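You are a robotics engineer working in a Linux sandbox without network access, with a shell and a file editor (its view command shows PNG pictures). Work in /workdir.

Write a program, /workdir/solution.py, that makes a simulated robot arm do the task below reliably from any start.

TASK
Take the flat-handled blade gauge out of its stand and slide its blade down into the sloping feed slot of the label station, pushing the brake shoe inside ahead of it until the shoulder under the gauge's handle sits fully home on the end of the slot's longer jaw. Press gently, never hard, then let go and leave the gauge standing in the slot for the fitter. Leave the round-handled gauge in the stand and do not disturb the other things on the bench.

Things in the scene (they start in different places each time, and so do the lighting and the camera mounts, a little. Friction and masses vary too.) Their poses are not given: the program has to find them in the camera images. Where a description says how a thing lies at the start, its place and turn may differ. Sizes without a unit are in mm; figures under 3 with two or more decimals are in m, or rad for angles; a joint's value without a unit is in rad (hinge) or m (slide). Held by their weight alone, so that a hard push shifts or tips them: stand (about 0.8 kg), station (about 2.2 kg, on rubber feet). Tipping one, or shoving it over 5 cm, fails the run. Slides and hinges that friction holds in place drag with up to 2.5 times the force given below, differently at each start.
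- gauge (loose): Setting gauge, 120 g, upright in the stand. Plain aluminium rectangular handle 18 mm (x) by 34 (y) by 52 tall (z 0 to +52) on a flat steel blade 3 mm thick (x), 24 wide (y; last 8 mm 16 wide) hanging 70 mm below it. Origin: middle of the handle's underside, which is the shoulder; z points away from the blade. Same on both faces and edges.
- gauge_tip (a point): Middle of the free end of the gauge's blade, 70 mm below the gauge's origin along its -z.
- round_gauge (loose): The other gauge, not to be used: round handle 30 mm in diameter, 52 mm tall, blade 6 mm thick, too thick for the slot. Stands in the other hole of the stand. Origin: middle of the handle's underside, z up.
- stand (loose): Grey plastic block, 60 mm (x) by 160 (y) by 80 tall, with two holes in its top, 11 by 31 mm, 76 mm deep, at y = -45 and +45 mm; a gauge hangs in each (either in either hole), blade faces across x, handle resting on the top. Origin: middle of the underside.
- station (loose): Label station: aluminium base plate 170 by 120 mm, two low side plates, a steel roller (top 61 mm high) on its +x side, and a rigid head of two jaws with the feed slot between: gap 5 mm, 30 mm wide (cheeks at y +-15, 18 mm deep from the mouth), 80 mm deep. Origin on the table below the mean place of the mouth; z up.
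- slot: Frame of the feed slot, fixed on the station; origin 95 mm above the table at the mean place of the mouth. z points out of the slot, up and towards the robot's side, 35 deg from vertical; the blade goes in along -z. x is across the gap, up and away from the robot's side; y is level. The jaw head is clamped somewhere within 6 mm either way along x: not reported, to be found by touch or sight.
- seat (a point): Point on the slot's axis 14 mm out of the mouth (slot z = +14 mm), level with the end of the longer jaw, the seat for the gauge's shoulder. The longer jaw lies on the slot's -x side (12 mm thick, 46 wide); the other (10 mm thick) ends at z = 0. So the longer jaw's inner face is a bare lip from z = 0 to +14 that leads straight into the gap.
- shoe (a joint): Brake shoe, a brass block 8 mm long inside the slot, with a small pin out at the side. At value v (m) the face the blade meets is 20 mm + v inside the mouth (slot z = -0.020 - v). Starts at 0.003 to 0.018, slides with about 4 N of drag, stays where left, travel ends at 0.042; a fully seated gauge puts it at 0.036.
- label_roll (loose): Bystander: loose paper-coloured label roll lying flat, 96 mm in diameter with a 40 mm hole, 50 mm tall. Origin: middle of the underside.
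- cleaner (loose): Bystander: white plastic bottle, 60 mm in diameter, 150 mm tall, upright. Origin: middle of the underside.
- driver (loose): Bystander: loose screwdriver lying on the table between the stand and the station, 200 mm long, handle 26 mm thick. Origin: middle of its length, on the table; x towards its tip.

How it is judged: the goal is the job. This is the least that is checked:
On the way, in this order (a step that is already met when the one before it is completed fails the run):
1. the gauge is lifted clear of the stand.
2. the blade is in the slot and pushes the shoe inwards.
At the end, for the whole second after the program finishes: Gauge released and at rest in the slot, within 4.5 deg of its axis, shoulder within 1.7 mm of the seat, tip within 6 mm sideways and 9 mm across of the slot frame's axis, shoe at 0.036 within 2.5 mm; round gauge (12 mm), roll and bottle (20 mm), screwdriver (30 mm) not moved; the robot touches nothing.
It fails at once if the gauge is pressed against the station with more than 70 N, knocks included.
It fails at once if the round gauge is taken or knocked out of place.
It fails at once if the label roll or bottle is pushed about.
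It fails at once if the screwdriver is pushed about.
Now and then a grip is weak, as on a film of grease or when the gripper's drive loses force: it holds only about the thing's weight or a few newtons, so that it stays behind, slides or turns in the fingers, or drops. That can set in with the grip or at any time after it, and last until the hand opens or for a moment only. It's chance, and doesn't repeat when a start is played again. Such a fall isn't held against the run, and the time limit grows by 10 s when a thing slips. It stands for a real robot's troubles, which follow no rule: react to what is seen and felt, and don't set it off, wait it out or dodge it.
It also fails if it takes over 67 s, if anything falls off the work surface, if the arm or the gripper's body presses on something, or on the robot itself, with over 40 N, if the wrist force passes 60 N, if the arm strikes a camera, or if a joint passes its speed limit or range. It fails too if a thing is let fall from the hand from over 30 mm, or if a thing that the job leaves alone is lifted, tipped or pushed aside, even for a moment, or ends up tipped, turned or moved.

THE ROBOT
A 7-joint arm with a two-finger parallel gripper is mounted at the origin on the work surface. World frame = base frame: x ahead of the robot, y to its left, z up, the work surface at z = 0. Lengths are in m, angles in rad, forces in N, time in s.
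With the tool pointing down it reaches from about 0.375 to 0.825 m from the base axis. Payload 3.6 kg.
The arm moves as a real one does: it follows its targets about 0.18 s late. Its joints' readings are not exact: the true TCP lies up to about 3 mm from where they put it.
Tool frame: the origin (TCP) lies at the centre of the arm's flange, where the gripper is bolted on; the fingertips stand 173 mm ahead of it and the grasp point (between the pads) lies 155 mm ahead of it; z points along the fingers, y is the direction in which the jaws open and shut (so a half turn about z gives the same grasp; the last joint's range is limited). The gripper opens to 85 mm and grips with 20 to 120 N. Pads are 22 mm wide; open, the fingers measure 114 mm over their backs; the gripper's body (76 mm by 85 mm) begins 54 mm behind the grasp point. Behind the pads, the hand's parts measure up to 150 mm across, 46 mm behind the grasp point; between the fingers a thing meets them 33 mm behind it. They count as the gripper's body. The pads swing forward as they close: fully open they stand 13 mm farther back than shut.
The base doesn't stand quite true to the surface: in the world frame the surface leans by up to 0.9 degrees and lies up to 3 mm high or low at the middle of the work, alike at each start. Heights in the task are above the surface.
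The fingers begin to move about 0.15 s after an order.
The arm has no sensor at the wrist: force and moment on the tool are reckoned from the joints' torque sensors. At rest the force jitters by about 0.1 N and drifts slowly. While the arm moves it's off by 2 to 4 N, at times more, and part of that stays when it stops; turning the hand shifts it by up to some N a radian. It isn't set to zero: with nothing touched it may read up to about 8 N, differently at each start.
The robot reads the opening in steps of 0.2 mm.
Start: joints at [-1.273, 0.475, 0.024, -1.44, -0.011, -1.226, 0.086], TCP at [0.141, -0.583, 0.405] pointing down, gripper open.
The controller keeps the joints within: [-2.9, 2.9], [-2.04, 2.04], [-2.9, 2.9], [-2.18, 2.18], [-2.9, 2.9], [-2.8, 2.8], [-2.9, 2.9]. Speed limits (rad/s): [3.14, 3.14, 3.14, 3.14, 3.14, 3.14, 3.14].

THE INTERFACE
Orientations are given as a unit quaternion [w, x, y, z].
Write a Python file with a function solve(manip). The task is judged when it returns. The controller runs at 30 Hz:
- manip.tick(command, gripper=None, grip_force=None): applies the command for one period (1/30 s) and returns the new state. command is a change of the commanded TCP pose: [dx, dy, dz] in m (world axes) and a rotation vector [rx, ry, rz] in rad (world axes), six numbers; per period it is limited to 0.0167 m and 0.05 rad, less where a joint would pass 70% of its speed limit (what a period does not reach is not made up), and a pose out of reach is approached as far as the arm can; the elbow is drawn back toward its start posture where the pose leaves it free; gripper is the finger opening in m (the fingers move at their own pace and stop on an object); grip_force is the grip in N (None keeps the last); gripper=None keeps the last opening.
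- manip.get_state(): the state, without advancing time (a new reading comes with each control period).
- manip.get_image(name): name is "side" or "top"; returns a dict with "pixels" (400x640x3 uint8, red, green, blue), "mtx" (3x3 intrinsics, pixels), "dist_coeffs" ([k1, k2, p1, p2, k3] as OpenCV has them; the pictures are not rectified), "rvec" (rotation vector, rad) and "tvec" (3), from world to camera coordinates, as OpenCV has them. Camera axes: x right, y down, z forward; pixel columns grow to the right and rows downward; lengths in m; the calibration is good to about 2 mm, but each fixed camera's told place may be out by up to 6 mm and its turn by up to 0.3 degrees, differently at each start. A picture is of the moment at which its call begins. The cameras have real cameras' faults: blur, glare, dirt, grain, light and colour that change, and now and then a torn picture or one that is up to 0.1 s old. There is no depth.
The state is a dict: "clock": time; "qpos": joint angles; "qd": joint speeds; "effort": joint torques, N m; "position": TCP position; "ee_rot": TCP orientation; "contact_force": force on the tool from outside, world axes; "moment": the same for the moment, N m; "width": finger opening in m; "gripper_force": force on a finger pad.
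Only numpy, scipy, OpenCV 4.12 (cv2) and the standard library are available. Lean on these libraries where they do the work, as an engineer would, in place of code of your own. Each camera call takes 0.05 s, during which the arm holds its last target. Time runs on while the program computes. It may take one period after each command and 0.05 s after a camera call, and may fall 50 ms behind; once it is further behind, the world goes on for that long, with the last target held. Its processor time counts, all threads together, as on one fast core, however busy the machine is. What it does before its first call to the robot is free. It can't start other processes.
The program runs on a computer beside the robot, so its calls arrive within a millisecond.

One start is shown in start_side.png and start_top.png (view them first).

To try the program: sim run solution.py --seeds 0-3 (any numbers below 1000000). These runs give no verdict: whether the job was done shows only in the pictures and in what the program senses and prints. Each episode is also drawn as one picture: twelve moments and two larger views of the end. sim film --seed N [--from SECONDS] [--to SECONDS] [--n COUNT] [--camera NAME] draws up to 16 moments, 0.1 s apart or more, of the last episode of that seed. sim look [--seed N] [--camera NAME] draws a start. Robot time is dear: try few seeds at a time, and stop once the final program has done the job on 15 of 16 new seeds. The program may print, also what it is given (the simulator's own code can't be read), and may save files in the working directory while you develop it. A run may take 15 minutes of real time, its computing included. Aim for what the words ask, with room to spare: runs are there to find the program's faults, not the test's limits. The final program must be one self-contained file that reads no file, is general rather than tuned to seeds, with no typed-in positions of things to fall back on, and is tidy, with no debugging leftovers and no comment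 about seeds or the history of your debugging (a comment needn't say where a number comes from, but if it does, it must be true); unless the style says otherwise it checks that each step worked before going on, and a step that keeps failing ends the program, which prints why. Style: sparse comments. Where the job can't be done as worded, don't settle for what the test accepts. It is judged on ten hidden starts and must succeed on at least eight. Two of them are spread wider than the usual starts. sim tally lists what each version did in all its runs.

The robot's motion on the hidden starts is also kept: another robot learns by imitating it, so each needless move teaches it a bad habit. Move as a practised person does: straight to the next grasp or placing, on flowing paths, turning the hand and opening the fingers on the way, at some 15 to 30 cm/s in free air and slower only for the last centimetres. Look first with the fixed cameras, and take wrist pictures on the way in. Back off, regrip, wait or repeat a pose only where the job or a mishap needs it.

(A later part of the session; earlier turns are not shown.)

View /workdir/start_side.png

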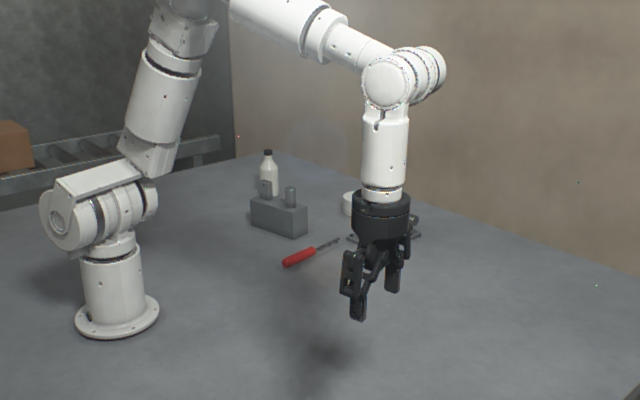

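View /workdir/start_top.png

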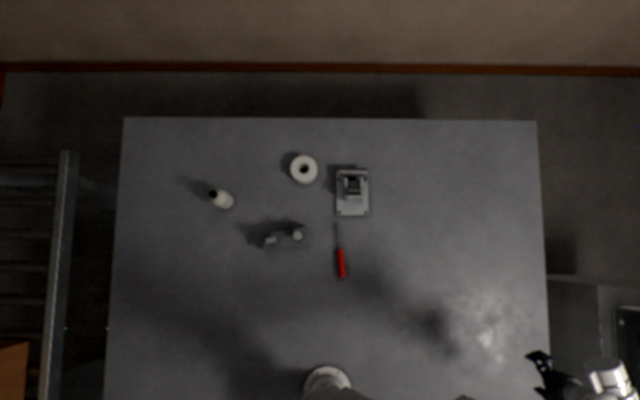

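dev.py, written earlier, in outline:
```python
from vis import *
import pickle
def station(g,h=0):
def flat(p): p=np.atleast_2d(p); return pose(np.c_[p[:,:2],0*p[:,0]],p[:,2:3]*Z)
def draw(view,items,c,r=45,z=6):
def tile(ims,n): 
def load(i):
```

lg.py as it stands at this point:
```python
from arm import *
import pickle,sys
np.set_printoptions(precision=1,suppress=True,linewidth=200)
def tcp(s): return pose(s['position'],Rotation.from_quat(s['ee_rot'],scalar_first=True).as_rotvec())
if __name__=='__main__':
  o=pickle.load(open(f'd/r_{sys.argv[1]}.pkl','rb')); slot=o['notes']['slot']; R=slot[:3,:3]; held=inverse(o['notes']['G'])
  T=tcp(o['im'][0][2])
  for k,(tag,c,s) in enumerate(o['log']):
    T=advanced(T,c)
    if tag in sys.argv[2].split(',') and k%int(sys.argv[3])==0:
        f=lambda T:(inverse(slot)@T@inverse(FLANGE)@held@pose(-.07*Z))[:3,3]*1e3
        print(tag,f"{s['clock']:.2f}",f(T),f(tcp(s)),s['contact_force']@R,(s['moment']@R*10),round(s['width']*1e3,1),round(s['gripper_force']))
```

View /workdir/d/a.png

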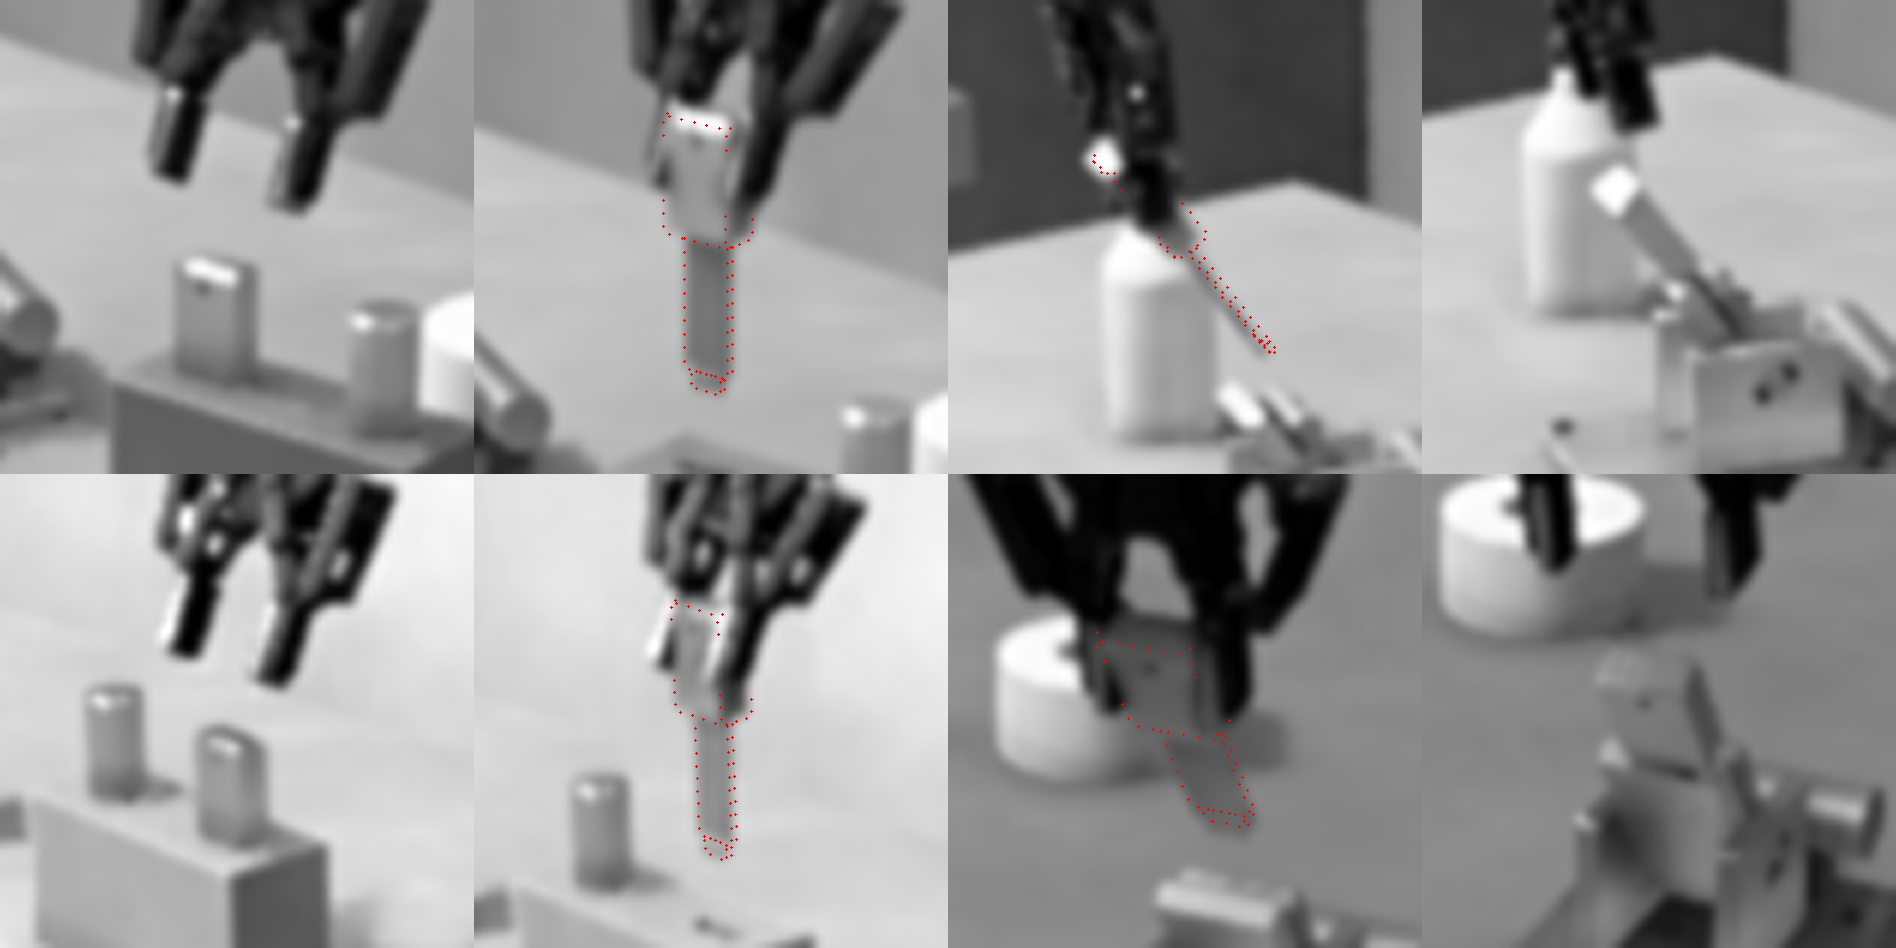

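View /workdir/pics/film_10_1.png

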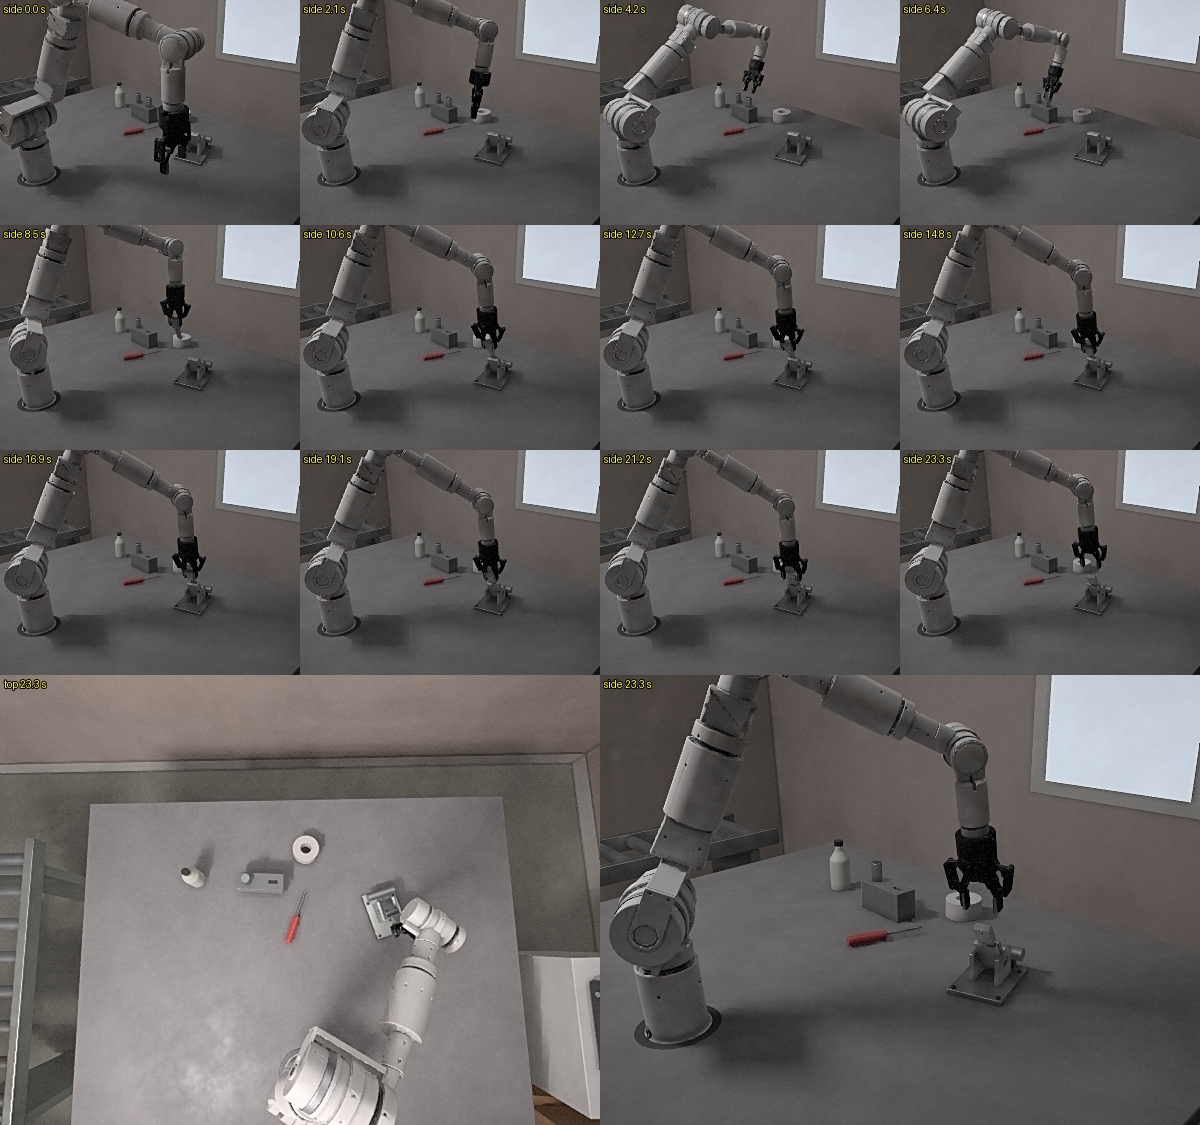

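```bash
cd /workdir; cat > t8.py <<'E'
from dev import *
from lg import tcp
import sys
ims=[]
for key in sys.argv[1:]:
  o=pickle.load(open(f'd/r_{key}.pkl','rb')); held=inverse(o['notes']['G']); S=[x for x in o['im'] if x[0]=='side']
  for n,tag,s,sh in [S[1],S[3],S[5]]:
    L=SideLook(sh,tcp(s)@inverse(FLANGE),s['width']); T=L.hand@held
    ims.append(draw(L.view,[(Outline(L.view,[(x,-1) for x in fingers(s['width'])+[HAND_BODY]],L.hand,[(HAND_BULK,L.hand)],spacing=.004),L.hand)],L.hand[:3,3]-.06*L.hand[:3,2],r=54,z=6))
cv2.imwrite('d/a.png',tile(ims,3))
E
python t8.py 603697 599527
```

View /workdir/d/a.png

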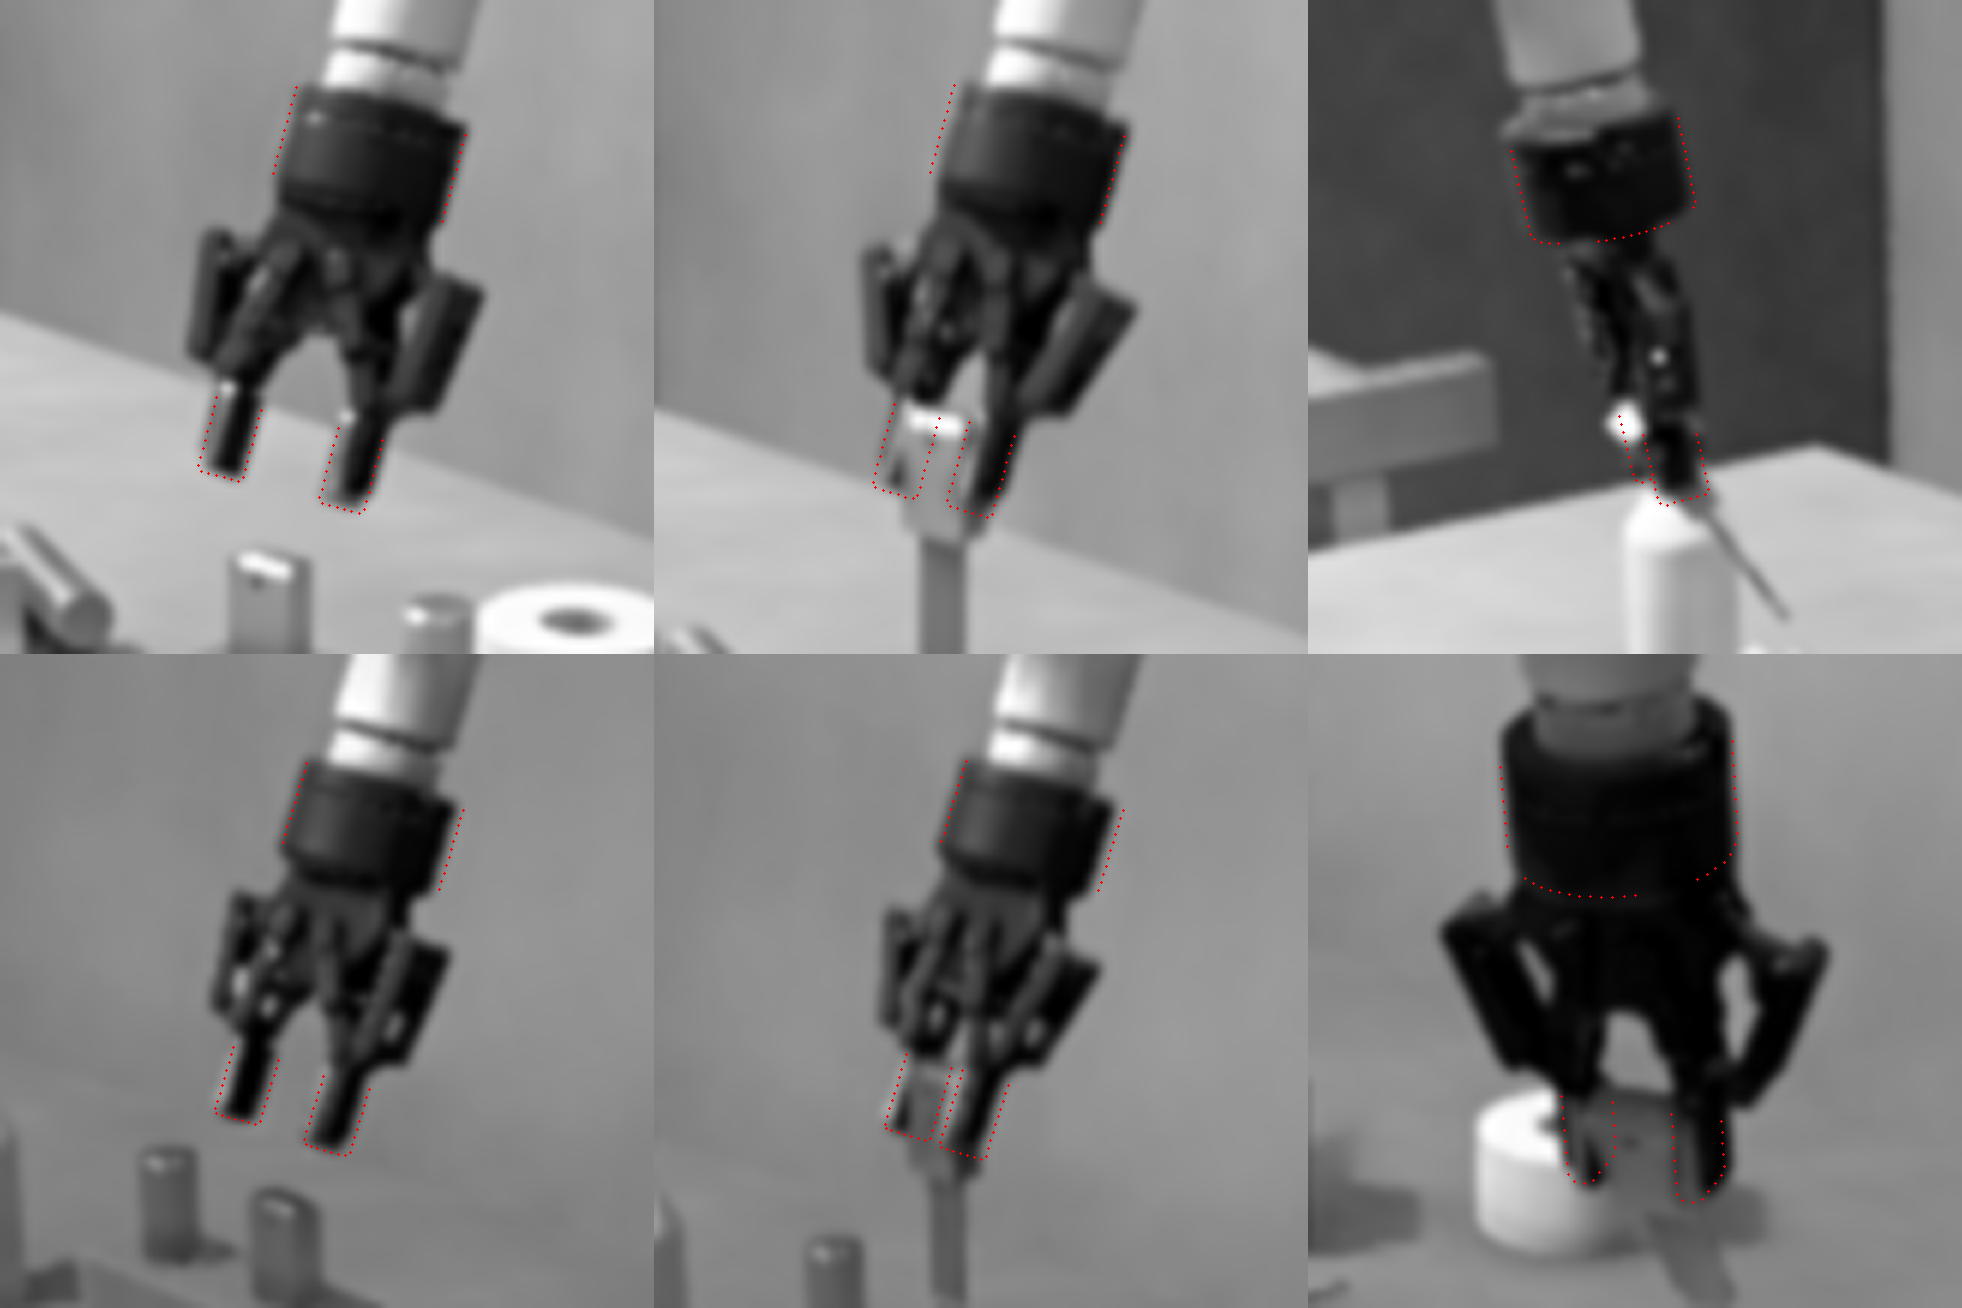

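```bash
cd /workdir; cat > pl.py <<'E'
from lg import *
def plot(t,Ys,tags,title,W=1900,H=230,lim=None):
    im=np.full((H,W,3),255,np.uint8); lo,hi=lim or (Ys.min(),Ys.max())
    fx=lambda x:((x-t[0])/(t[-1]-t[0])*(W-50)+45); fy=lambda y:(H-12-(np.clip(y,lo,hi)-lo)/(hi-lo)*(H-24))
    st=10**np.floor(np.log10((hi-lo)/2)); st*= 5 if (hi-lo)/st>16 else 2 if (hi-lo)/st>8 else 1
    for y in np.arange(np.ceil(lo/st)*st,hi,st): cv2.line(im,(45,int(fy(y))),(W,int(fy(y))),(220,)*3); cv2.putText(im,f'{y:g}'[:5],(0,int(fy(y))+4),0,.4,(0,0,0))
    for k in range(len(t)):
        if k==0 or tags[k]!=tags[k-1]: cv2.line(im,(int(fx(t[k])),0),(int(fx(t[k])),H),(180,)*3); cv2.putText(im,f'{tags[k]} {t[k]:.1f}',(int(fx(t[k])),H-3),0,.4,(0,0,0))
    for y,c in zip(Ys.T,[(0,0,255),(0,160,0),(255,0,0)]*2): cv2.polylines(im,[np.c_[fx(t),fy(y)].astype(np.int32)],False,c,1,16)
    cv2.putText(im,title,(50,14),0,.5,(0,0,0)); return im
if __name__=='__main__':
  ims=[]
  for key in sys.argv[1:]:
    o=pickle.load(open(f'd/r_{key}.pkl','rb')); slot=o['notes']['slot']; R=slot[:3,:3]
    L=[l for l in o['log'] if l[0] not in('','down')]; t=np.array([l[2]['clock'] for l in L]); tags=[l[0] for l in L]
    F=np.array([l[2]['contact_force'] for l in L]); M=np.array([l[2]['moment']+np.cross(.1431*tcp(l[2])[:3,2],l[2]['contact_force']) for l in L])
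    ims+=[plot(t,F@R,tags,'F',lim=(-12,15)),plot(t,M@R/.39,tags,'Mw/.39',H=300,lim=(-6,6)),plot(t,np.array([l[2]['qd'][4:] for l in L]),tags,'qd',H=120,lim=(-.1,.1))]
  cv2.imwrite('d/a.png',np.vstack(ims))
E
python pl.py 603697 599527
```

View /workdir/d/a.png

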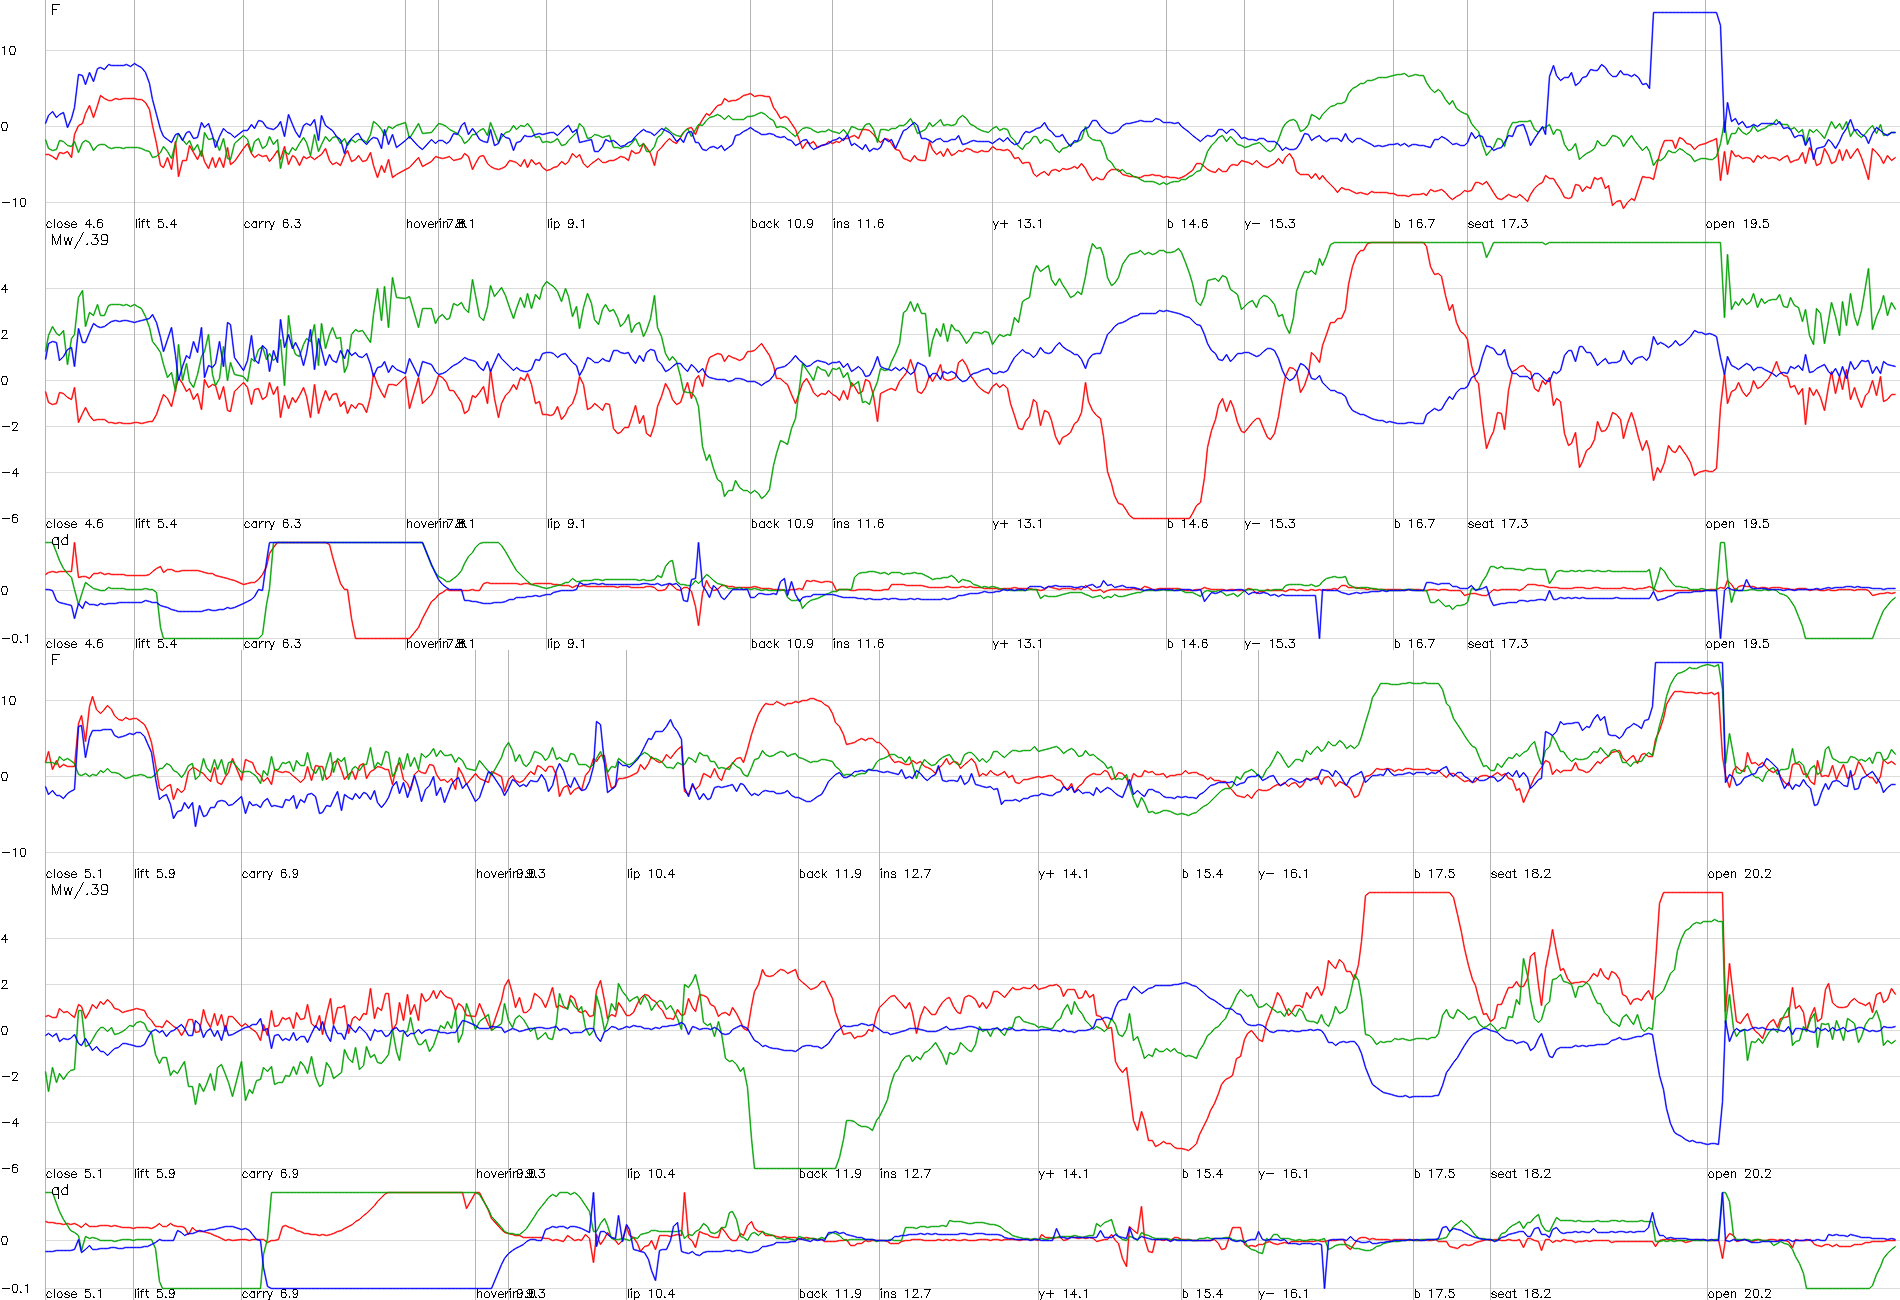

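```bash
cd /workdir; cat > t9.py <<'E'
from pl import *
ims=[]
for key in sys.argv[1:]:
    o=pickle.load(open(f'd/r_{key}.pkl','rb')); slot=o['notes']['slot']; R=slot[:3,:3]
    for tg in ('','carry'):
      L=[l for l in o['log'] if l[0]==tg]
      F=np.diff([l[2]['contact_force']@tcp(l[2])[:3,:3] for l in L],axis=0); M=np.diff([l[2]['moment']@tcp(l[2])[:3,:3] for l in L],axis=0)
      A=np.linalg.lstsq(F,M,rcond=None)[0]; print((A.T*1e3),(M-F@A).std(0)*1e3,F.std(0))
    L=[l for l in o['log'] if l[0] not in('','down')]; t=np.array([l[2]['clock'] for l in L]); tags=[l[0] for l in L]
    F=np.array([l[2]['contact_force'] for l in L]); M=np.array([l[2]['moment']+np.cross(-.155*tcp(l[2])[:3,2],l[2]['contact_force']) for l in L])
    ims+=[plot(t,F@R,tags,'F',lim=(-12,15)),plot(t,M@R/.102,tags,'Mg/.1',H=400,lim=(-10,10))]
cv2.imwrite('d/a.png',np.vstack(ims))
E
python t9.py 603697 599527
```

View /workdir/d/a.png

```text
[[   2.5 -171.   -44.8]
 [ 164.9   -5.6  -10.8]
 [  43.8   12.6   -0.1]] [27.6 24.4  9.8] [1.4 1.2 1.1]
[[  -2.3 -139.4  -46.6]
 [ 156.9    7.4   -3.6]
 [  38.2   14.2    3.9]] [58.7 38.1 16.1] [1.4 1.1 1. ]
[[ -0.6 -25.7  23.1]
 [ 25.8  -1.7 -78.1]
 [-25.   78.8  -1.4]] [10.9 11.8 18.6] [1.1 1.4 1.4]
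[[ -1.3 -26.7  21.5]
 [ 30.8   1.5 -80.3]
 [-19.5  78.5  -2.9]] [16.1 40.3 22.3] [1.2 1.4 1.2]
```

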